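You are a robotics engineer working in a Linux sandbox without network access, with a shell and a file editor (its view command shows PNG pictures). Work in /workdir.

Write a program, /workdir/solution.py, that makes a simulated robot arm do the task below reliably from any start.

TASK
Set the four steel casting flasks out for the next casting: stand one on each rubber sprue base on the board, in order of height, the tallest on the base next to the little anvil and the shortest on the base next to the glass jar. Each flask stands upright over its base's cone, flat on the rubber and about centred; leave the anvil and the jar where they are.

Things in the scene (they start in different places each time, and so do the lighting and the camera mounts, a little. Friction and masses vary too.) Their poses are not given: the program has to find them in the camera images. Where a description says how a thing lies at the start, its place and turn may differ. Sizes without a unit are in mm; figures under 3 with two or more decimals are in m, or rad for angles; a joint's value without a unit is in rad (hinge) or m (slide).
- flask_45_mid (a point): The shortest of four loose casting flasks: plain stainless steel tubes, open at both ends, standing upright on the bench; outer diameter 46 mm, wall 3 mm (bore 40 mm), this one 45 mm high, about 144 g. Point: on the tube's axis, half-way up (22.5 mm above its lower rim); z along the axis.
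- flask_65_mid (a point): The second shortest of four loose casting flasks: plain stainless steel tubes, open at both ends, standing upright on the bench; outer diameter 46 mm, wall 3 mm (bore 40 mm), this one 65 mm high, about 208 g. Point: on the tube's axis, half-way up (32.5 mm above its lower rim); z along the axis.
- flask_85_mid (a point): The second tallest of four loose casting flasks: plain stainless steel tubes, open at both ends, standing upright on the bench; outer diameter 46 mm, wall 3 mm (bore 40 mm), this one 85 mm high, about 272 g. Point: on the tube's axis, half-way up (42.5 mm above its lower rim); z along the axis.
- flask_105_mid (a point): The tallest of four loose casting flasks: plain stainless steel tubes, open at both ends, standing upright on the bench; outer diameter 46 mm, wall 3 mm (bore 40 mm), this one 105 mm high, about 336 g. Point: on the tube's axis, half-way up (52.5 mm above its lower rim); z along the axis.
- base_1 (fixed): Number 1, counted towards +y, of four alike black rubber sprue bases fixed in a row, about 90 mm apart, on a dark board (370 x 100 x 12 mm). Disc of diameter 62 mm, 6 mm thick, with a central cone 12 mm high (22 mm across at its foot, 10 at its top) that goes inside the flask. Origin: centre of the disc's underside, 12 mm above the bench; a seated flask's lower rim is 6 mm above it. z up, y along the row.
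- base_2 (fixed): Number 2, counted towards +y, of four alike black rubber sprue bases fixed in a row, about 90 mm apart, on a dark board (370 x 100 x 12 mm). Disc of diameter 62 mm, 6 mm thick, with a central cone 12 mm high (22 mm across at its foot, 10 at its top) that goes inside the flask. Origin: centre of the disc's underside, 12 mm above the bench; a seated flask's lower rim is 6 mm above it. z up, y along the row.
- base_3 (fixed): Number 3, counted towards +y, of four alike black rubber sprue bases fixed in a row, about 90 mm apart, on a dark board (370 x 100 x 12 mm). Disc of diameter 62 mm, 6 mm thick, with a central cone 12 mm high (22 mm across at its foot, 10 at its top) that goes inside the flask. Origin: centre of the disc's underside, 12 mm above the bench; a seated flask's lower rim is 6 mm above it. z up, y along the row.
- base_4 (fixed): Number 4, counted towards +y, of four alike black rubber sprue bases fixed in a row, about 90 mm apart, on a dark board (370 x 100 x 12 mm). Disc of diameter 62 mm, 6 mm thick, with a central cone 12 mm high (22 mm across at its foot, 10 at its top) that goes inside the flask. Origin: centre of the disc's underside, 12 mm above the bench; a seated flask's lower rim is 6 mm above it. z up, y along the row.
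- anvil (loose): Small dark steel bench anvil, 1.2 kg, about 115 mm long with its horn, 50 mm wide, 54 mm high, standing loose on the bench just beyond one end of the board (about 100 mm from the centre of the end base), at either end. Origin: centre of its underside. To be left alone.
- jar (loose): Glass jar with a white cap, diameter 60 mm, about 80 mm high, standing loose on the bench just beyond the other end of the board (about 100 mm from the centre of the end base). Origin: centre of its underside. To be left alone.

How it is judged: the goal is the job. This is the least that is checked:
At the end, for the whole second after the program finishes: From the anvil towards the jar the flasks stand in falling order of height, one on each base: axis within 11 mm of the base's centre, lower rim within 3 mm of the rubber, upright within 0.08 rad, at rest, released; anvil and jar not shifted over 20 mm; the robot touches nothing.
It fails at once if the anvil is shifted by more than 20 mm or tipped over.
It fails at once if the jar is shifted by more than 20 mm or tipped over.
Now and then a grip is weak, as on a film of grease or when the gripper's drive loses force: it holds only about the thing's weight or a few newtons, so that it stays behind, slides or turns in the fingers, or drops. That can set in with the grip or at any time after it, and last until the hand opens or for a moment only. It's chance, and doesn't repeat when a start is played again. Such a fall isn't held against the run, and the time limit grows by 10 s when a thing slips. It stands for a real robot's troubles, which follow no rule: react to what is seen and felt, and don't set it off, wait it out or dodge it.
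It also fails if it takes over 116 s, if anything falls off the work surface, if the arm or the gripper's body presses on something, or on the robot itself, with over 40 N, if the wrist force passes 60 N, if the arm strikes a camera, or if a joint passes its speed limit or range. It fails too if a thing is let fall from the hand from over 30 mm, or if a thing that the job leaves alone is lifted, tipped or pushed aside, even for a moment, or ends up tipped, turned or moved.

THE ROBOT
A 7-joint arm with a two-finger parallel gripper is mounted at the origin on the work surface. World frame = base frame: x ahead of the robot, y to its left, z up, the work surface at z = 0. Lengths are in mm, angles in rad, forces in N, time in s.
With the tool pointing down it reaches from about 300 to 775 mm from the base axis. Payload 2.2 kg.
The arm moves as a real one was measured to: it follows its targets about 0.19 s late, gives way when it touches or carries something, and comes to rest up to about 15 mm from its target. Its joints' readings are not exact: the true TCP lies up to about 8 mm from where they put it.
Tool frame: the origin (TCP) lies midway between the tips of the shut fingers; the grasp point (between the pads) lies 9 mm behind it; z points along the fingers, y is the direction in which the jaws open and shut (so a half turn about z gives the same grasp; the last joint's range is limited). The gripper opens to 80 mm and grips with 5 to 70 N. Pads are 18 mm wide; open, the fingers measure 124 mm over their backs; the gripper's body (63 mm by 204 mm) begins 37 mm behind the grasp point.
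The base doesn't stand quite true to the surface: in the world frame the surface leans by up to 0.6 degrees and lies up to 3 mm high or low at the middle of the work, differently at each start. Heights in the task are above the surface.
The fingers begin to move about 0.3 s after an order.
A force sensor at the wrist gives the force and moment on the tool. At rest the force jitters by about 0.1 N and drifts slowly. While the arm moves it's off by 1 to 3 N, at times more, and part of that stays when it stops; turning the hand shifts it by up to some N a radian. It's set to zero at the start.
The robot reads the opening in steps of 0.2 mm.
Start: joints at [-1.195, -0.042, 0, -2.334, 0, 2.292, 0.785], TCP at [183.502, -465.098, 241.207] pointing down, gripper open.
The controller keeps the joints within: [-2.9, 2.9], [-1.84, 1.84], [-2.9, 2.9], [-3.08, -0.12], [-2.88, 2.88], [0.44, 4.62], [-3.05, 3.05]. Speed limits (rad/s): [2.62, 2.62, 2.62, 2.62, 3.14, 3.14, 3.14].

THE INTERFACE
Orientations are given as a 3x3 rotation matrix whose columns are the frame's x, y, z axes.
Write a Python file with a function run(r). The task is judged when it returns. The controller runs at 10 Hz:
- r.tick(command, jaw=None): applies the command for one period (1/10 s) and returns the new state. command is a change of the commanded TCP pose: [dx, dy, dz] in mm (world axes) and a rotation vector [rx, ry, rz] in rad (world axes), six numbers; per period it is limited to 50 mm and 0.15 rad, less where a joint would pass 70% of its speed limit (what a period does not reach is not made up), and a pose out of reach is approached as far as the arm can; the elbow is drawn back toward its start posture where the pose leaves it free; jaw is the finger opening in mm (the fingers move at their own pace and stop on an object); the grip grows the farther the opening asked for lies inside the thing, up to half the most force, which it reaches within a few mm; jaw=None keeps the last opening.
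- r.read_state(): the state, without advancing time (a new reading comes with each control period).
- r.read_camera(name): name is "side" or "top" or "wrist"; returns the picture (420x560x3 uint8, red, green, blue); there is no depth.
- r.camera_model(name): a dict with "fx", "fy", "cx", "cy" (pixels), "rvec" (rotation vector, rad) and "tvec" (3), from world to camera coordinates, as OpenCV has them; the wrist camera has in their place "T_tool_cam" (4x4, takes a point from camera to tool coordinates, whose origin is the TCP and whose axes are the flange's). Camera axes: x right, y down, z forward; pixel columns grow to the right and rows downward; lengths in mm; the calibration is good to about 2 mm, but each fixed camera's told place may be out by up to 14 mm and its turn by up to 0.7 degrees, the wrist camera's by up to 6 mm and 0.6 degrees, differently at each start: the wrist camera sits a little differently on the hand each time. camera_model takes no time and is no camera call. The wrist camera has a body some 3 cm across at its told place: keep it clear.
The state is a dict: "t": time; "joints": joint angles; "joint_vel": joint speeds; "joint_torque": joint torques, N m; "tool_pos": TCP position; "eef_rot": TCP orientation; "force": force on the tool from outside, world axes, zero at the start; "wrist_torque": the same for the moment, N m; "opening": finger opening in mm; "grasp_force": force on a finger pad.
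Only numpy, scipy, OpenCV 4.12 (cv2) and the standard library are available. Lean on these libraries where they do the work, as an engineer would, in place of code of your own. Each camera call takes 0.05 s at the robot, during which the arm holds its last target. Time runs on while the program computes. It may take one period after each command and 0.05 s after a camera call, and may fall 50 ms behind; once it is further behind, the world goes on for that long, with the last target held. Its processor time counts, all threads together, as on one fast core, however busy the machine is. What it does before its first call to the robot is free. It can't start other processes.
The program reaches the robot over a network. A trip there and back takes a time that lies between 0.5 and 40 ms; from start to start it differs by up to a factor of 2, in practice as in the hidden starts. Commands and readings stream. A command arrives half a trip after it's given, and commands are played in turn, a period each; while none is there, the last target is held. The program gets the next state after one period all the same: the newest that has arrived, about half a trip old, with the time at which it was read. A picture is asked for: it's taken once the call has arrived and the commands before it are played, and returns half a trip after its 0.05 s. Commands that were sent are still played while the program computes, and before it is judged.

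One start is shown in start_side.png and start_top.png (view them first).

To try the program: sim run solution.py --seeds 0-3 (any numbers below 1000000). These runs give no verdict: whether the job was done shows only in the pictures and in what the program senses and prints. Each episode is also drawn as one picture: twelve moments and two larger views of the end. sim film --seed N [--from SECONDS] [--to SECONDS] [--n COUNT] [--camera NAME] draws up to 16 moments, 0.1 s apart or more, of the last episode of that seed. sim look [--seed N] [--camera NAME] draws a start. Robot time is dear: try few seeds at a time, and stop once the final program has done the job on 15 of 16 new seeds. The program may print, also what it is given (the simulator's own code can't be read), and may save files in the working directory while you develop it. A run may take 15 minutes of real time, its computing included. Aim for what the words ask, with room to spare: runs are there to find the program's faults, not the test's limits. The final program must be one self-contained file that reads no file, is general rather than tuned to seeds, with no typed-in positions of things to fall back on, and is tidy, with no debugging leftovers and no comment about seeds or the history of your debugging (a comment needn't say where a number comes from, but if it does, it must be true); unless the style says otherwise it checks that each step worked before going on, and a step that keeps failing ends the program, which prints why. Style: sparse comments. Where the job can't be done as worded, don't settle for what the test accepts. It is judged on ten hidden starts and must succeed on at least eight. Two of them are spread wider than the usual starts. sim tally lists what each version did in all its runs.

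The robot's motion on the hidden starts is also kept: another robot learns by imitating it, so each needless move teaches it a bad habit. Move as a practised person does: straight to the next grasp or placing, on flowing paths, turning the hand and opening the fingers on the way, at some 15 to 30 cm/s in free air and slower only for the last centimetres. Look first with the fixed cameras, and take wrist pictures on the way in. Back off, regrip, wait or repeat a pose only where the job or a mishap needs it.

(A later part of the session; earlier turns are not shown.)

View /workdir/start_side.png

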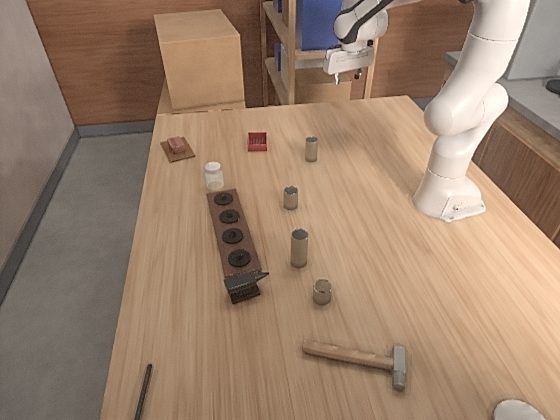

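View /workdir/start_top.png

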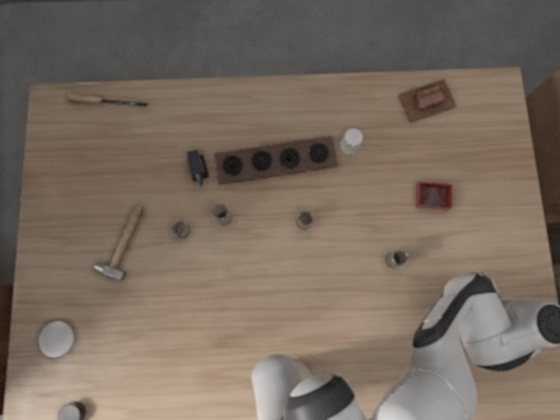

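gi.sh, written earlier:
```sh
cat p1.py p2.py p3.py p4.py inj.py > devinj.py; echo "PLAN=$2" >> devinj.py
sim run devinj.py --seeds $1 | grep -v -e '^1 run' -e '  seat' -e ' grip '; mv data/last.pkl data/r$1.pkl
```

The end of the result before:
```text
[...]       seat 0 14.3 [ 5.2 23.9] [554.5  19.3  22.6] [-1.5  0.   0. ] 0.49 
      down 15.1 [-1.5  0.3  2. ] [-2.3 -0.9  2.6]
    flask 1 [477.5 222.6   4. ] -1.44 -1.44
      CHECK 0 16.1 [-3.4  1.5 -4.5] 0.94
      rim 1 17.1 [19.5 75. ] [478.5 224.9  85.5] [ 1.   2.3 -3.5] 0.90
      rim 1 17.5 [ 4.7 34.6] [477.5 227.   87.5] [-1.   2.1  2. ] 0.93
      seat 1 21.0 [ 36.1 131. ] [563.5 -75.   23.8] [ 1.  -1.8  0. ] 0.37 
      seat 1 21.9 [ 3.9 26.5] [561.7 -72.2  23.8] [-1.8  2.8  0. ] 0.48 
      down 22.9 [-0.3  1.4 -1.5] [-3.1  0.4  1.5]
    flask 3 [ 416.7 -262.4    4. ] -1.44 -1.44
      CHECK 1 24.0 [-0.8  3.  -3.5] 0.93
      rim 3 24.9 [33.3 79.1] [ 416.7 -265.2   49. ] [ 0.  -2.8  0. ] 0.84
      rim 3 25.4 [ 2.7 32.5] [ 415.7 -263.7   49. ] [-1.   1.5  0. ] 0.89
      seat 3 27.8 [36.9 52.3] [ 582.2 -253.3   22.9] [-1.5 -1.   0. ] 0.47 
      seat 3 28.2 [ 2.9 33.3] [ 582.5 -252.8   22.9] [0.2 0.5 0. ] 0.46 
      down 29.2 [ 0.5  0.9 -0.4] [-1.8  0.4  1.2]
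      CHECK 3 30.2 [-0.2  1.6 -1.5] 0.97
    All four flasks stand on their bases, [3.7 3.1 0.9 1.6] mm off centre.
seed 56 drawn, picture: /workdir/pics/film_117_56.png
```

```bash
cd /workdir && cat inj.py | head -40; bash gi.sh 17 "{1:('drop',12)}" | grep -v -e ' rim ' -e ' bar '; sim tally | tail -12
```

```text

_run=run
class Faulty:
    """dev only: opens the fingers, or fakes a low pad force, some ticks after the n-th grip"""
    def __init__(s,r): s.r=r;s.n=-1;s.age=None
    def __getattr__(s,a): return getattr(s.r,a)
    def tick(s,c,j):
        if j!=SHUT: s.age=None
        f=PLAN.get(s.n);on=f and s.age is not None and s.age>=f[1]
        st=dict(s.r.tick(c,49.5 if on and f[0]=='drop' and s.age<f[1]+3 else j))
        if s.age is not None:s.age+=1
        elif j==SHUT and st['grasp_force']>20:s.age=0;s.n+=1
        if on and f[0]=='weak':st['grasp_force']=9.
        return st
def run(r): _run(Faulty(r))
seed 17: ran (56.55 s, 0.92 s of it while the program computed)
  peaks (forces smoothed over 0.04 s; joint_speed as a share of its limit): {'wrist_N': 8.87, 'joint_speed': 0.42}
  printed:
    flask 2 [ 489.7 -277.5    0. ] -1.32 -1.56
      down 7.0 [-0.1 -1.6  2. ] [-0.7  0.   0.8]
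    flask 0 [481.7  15.9   1. ] -1.68 -1.68
      CHECK 2 8.0 [-1.3 -2.7 -0.5] 0.93
      WEAK 12.1 0.0 [ 2.5 -2.8  0.6] 0 (np.float64(182.54643842299538), np.float64(92.3949482258304))
    The 105 mm flask: setting it down for a new grip.
    The 105 mm flask: it slipped out of the fingers.
      CHECK 2 14.4 [ 2.7 -1.6 -0.5] 0.86
      FIND 0 14.4 [580.  -96.8 104. ] 0.18
    flask 0 [ 483.8 -166.9    1. ] None
      MOVE 17.4 [ 470.5 -173.5   17.6] 0.30485806393662956 [ 430.5 -173.5   24. ] 0.7168582183556578
      TIP 22.7 [ 432.5 -173.1   24. ] 0.7168582183556578 False
      UP 30.9 [ 4.6  2.4 -8. ] [-0.6 -0.6  1.7] [-0.1  0.5  0.  -2.1 -0.5  2.1  0.3]
    flask 0 [ 495.4 -119.8    1. ] 1.08 1.44
      down 37.6 [-0.3  0.5 -2.1] [-1.3 -0.6  0.8]
    flask 1 [479.5 105.8   1. ] 1.56 1.56
      CHECK 0 38.7 [0. 5. 0.] 0.79
      down 45.6 [-1.5  1.3  2.3] [-1.4 -0.8  0.9]
    flask 3 [487.2 224.2   1. ] 1.56 1.56
      CHECK 1 46.7 [-1.9  3.3 -1. ] 0.81
      down 53.7 [-0.   0.8  1.3] [-1.4 -0.7  0.7]
      CHECK 3 54.7 [0.2 2.6 0.5] 0.82
    All four flasks stand on their bases, [5.  3.8 3.  2.6] mm off centre.
seed 17 drawn, picture: /workdir/pics/film_118_17.png
version 18, devinj.py: 1 runs, on seeds 1; peak wrist force 8 N, highest fall 32 mm, largest shift of a thing to be left alone 0 mm
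version 19, devinj.py: 1 runs, on seeds 17; peak wrist force 6 N, highest fall 39 mm, largest shift of a thing to be left alone 16 mm
version 20, devinj.py: 1 runs, on seeds 15; peak wrist force 4 N, highest fall 28 mm, largest shift of a thing to be left alone 0 mm
version 21, devinj.py: 1 runs, on seeds 4; peak wrist force 9 N, highest fall 35 mm, largest shift of a thing to be left alone 0 mm
version 22, devinj.py: 1 runs, on seeds 15; peak wrist force 10 N, highest fall 27 mm, largest shift of a thing to be left alone 0 mm
version 23, devinj.py: 1 runs, on seeds 12; peak wrist force 9 N, highest fall 34 mm, largest shift of a thing to be left alone 0 mm
version 24, devinj.py: 1 runs, on seeds 5; peak wrist force 10 N, highest fall 25 mm, largest shift of a thing to be left alone 0 mm
version 25, solution.py: 16 runs, on seeds 1000-1015; peak wrist force 8 N, highest fall 0 mm, largest shift of a thing to be left alone 0 mm
version 26, dev.py: 3 runs, on seeds 1,17,56; peak wrist force 7 N, highest fall 0 mm, largest shift of a thing to be left alone 0 mm
version 27, dev.py: 2 runs, on seeds 17,56; peak wrist force 5 N, highest fall 0 mm, largest shift of a thing to be left alone 0 mm
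version 28, devinj.py: 1 runs, on seeds 17; peak wrist force 9 N, highest fall 64 mm, largest shift of a thing to be left alone 0 mm
The program as it stands hasn't run.
```

```bash
cd /workdir && python3 -m pyflakes solution.py; awk 'length>120' solution.py; grep -nE 'DBG|pickle|LOG|PICS|open\(|[sS]eed' solution.py; grep -n '#' solution.py; sim run solution.py --seeds 2000-2003; sim run solution.py --seeds 2004-2007
```

```text
19:# Denavit-Hartenberg a, d and twist in quarter turns.
25:# How the joints trail their targets: rad, s, s, rad per N mm.
35:DEPTHS = (27.0, 27.0, 26.0, 21.0)  # fingertips below the upper rim
36:LEAN, END_GRIP = np.radians(57), 18.0  # grasp for tipping up a fallen flask
37:FIRM, BUMP = 25.0, 18.0  # N on a pad, N at the wrist
44:# A held flask's lower end and its axis, in tool coordinates.
293:    # The two cameras disagree by some mm.
298:    # Steel mirrors the bench, so its wall is neither black nor red.
394:        # On the near side the disc's outline is its lower edge.
456:    # A lying tube's highlights run along it, so its shade varies across it only.
703:    # Parts as: centre x, y, half sizes x, y, rounding, height of the underside above the TCP.
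804:        # A picture holds up the stream of commands, so the step before it is longer.
991:        # The jaws centre the flask and square it along their own direction.
seed 2000: ran (33.12 s, 0.33 s of it while the program computed)
  peaks (forces smoothed over 0.04 s; joint_speed as a share of its limit): {'wrist_N': 4.71, 'joint_speed': 0.37}
  printed:
    All four flasks stand on their bases, [2.9 2.7 1.5 2. ] mm off centre.
seed 2001: ran (33.57 s, 0.38 s of it while the program computed)
  peaks (forces smoothed over 0.04 s; joint_speed as a share of its limit): {'wrist_N': 8.12, 'joint_speed': 0.33}
  printed:
    All four flasks stand on their bases, [1.8 1.7 3.9 3.2] mm off centre.
seed 2002: ran (37.56 s, 0.38 s of it while the program computed)
  peaks (forces smoothed over 0.04 s; joint_speed as a share of its limit): {'wrist_N': 5.75, 'joint_speed': 0.38}
  printed:
    The 105 mm flask: setting it down for a new grip.
    All four flasks stand on their bases, [0.4 1.4 2.  1.3] mm off centre.
seed 2003: ran (31.83 s, 0.41 s of it while the program computed)
  peaks (forces smoothed over 0.04 s; joint_speed as a share of its limit): {'wrist_N': 7.8, 'joint_speed': 0.45}
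  printed:
    All four flasks stand on their bases, [2.6 0.2 1.8 0.9] mm off centre.
seed 2000 drawn, picture: /workdir/pics/film_122_2000.png
seed 2001 drawn, picture: /workdir/pics/film_122_2001.png
seed 2002 drawn, picture: /workdir/pics/film_122_2002.png
seed 2003 drawn, picture: /workdir/pics/film_122_2003.png
4 run
seed 2004: ran (33.42 s, 0.53 s of it while the program computed)
  peaks (forces smoothed over 0.04 s; joint_speed as a share of its limit): {'wrist_N': 6.2, 'joint_speed': 0.31}
  printed:
    All four flasks stand on their bases, [3.8 0.9 1.6 1.3] mm off centre.
seed 2005: ran (35.29 s, 0.43 s of it while the program computed)
  peaks (forces smoothed over 0.04 s; joint_speed as a share of its limit): {'wrist_N': 7.7, 'joint_speed': 0.32}
  printed:
    All four flasks stand on their bases, [3.1 4.3 2.9 1.3] mm off centre.
seed 2006: ran (32.27 s, 0.4 s of it while the program computed)
  peaks (forces smoothed over 0.04 s; joint_speed as a share of its limit): {'wrist_N': 4.55, 'joint_speed': 0.3}
  printed:
    All four flasks stand on their bases, [2.7 0.5 2.  1. ] mm off centre.
seed 2007: ran (34.03 s, 0.43 s of it while the program computed)
  peaks (forces smoothed over 0.04 s; joint_speed as a share of its limit): {'wrist_N': 5.29, 'joint_speed': 0.3}
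  printed:
    All four flasks stand on their bases, [6.  1.1 2.8 0.3] mm off centre.
seed 2004 drawn, picture: /workdir/pics/film_126_2004.png
seed 2005 drawn, picture: /workdir/pics/film_126_2005.png
seed 2006 drawn, picture: /workdir/pics/film_126_2006.png
seed 2007 drawn, picture: /workdir/pics/film_126_2007.png
4 run
```

```bash
cd /workdir && sim run solution.py --seeds 2008-2011; sim run solution.py --seeds 2012-2015; sim tally | tail -3; python3 -c "
import cv2;print(cv2.imread('pics/film_122_2002.png').shape)"
```

View /workdir/pics/film_122_2002.png

```text
seed 2008: ran (31.66 s, 0.47 s of it while the program computed)
  peaks (forces smoothed over 0.04 s; joint_speed as a share of its limit): {'wrist_N': 9.46, 'joint_speed': 0.4}
  printed:
    All four flasks stand on their bases, [1.9 3.7 1.7 3.4] mm off centre.
seed 2009: ran (36.48 s, 0.39 s of it while the program computed)
  peaks (forces smoothed over 0.04 s; joint_speed as a share of its limit): {'wrist_N': 6.24, 'joint_speed': 0.3}
  printed:
    The 65 mm flask: setting it down for a new grip.
    All four flasks stand on their bases, [3.8 3.9 1.3 1.7] mm off centre.
seed 2010: ran (32.4 s, 0.5 s of it while the program computed)
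  peaks (forces smoothed over 0.04 s; joint_speed as a share of its limit): {'wrist_N': 7.45, 'joint_speed': 0.34}
  printed:
    All four flasks stand on their bases, [3.6 2.  1.  0.6] mm off centre.
seed 2011: ran (34.59 s, 0.5 s of it while the program computed)
  peaks (forces smoothed over 0.04 s; joint_speed as a share of its limit): {'wrist_N': 7.93, 'joint_speed': 0.27}
  printed:
    All four flasks stand on their bases, [5.5 0.8 2.3 1.3] mm off centre.
seed 2008 drawn, picture: /workdir/pics/film_130_2008.png
seed 2009 drawn, picture: /workdir/pics/film_130_2009.png
seed 2010 drawn, picture: /workdir/pics/film_130_2010.png
seed 2011 drawn, picture: /workdir/pics/film_130_2011.png
4 run
seed 2012: ran (37.82 s, 0.37 s of it while the program computed)
  peaks (forces smoothed over 0.04 s; joint_speed as a share of its limit): {'wrist_N': 8.57, 'joint_speed': 0.39}
  printed:
    The 45 mm flask: setting it down for a new grip.
    All four flasks stand on their bases, [4.2 2.3 1.4 6.9] mm off centre.
seed 2013: ran (31.35 s, 0.36 s of it while the program computed)
  peaks (forces smoothed over 0.04 s; joint_speed as a share of its limit): {'wrist_N': 4.4, 'joint_speed': 0.36}
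  printed:
    All four flasks stand on their bases, [1.  1.2 1.7 1.8] mm off centre.
seed 2014: ran (31.53 s, 0.47 s of it while the program computed)
  peaks (forces smoothed over 0.04 s; joint_speed as a share of its limit): {'wrist_N': 4.28, 'joint_speed': 0.31}
  printed:
    All four flasks stand on their bases, [3.4 3.6 1.8 1. ] mm off centre.
seed 2015: ran (33.0 s, 0.42 s of it while the program computed)
  peaks (forces smoothed over 0.04 s; joint_speed as a share of its limit): {'wrist_N': 5.02, 'joint_speed': 0.35}
  printed:
    All four flasks stand on their bases, [1.2 2.2 1.7 1.8] mm off centre.
seed 2012 drawn, picture: /workdir/pics/film_134_2012.png
seed 2013 drawn, picture: /workdir/pics/film_134_2013.png
seed 2014 drawn, picture: /workdir/pics/film_134_2014.png
seed 2015 drawn, picture: /workdir/pics/film_134_2015.png
4 run
version 27, dev.py: 2 runs, on seeds 17,56; peak wrist force 5 N, highest fall 0 mm, largest shift of a thing to be left alone 0 mm
version 28, devinj.py: 1 runs, on seeds 17; peak wrist force 9 N, highest fall 64 mm, largest shift of a thing to be left alone 0 mm
version 29, solution.py as it stands: 16 runs, on seeds 2000-2015; peak wrist force 10 N, highest fall 0 mm, largest shift of a thing to be left alone 0 mm
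(1125, 1200, 3)
```

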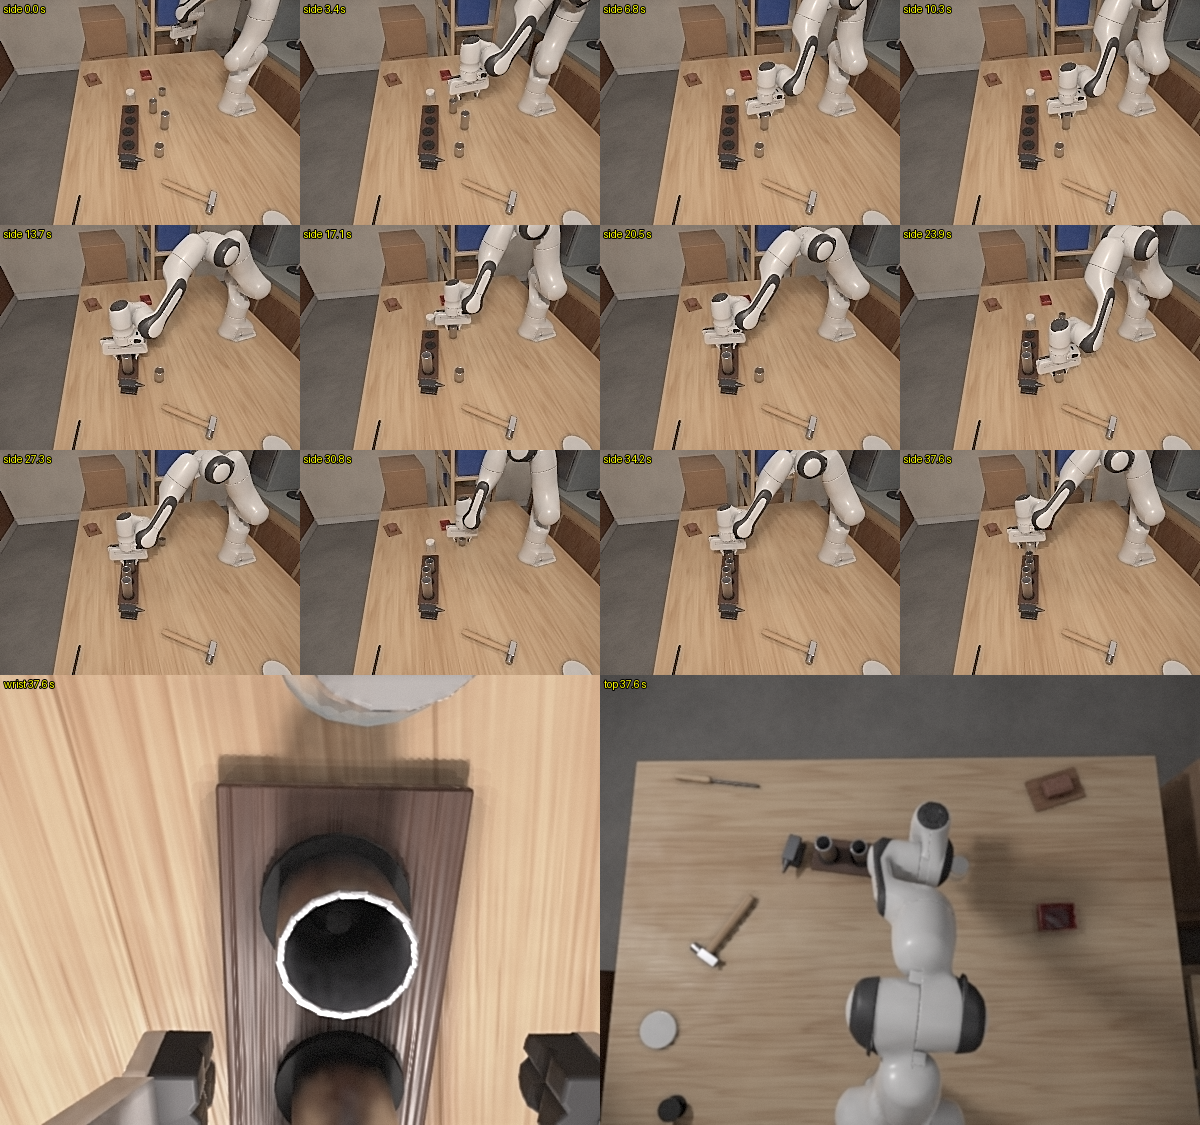

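```bash
cd /workdir && python3 - <<'E'
import cv2,glob,numpy as np
T=[]
for s in range(2000,2016):
    im=cv2.imread(glob.glob(f'pics/film_*_{s}.png')[0])
    a=cv2.resize(im[450:675,900:1200],(400,300),interpolation=cv2.INTER_CUBIC);b=cv2.resize(im[675:,:],(640,240),interpolation=cv2.INTER_AREA)
    t=np.hstack([a[30:270,20:340],b]);cv2.putText(t,str(s),(5,232),0,.7,(0,255,255),2);T.append(t)
for n in (0,1):cv2.imwrite(f'e{n}.png',np.vstack([np.hstack(T[8*n+i:8*n+i+2]) for i in range(0,8,2)]))
E
```

View /workdir/e0.png

View /workdir/e1.png

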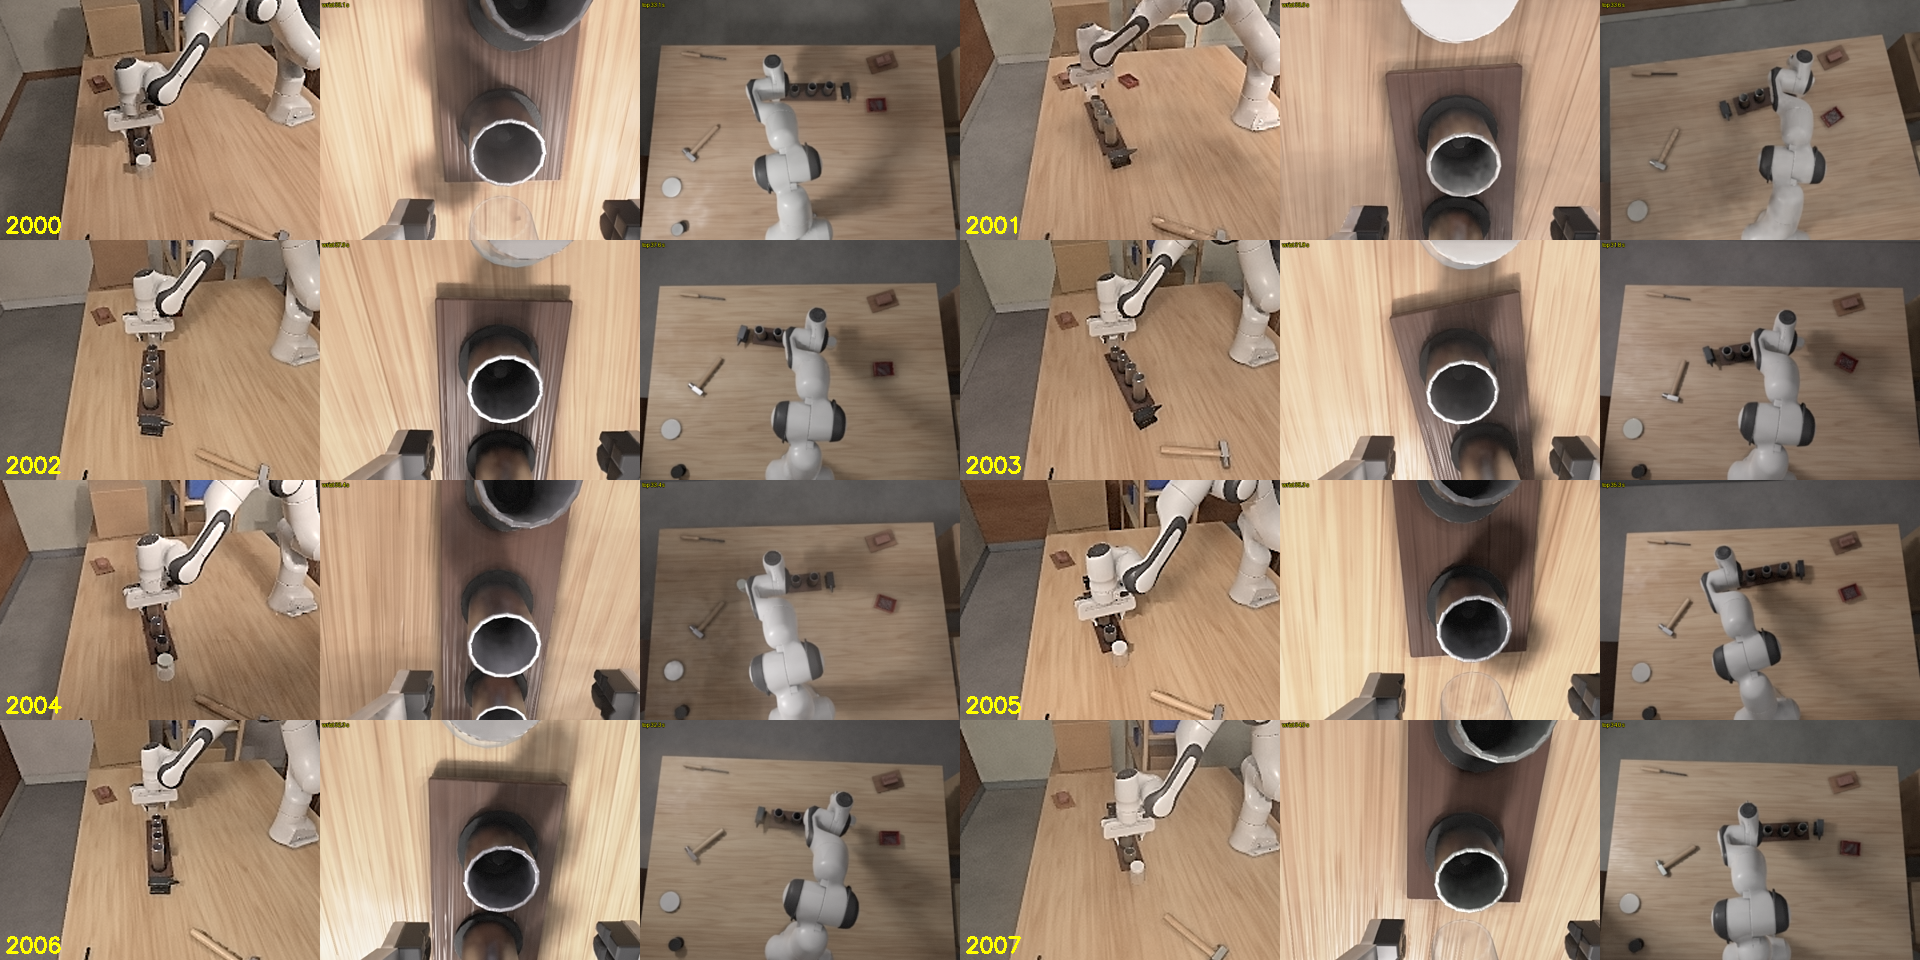

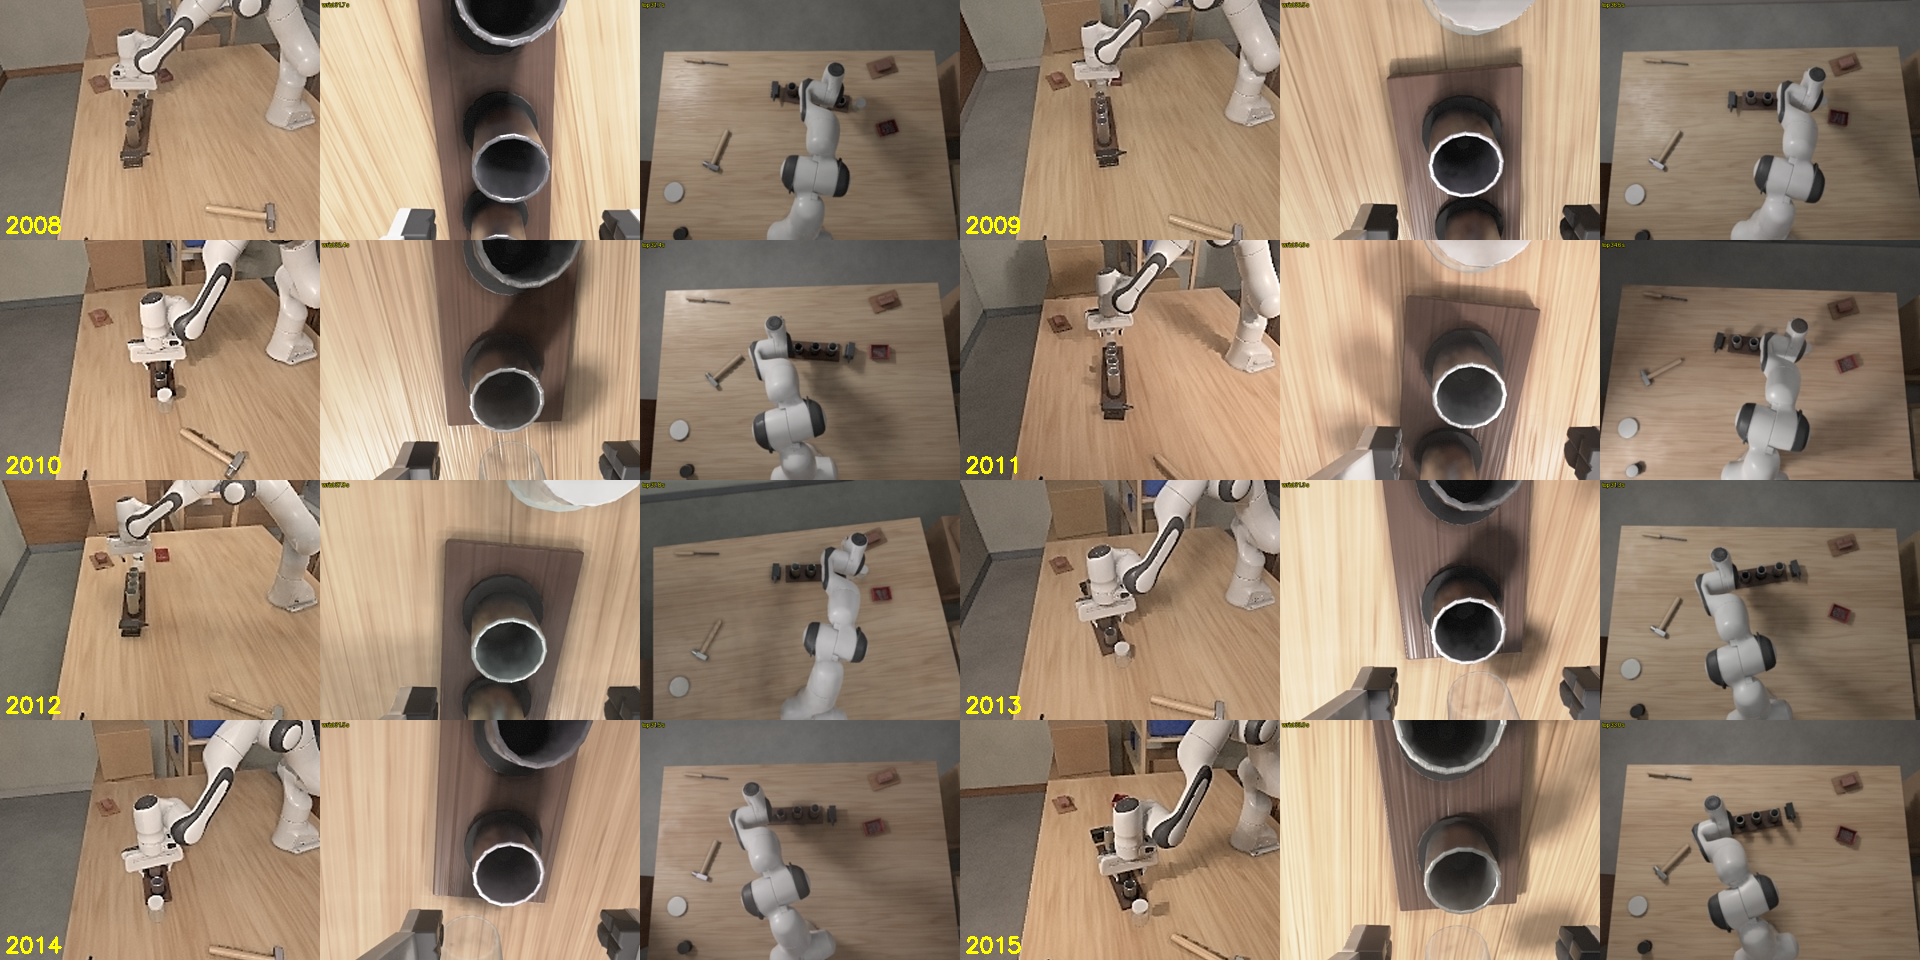

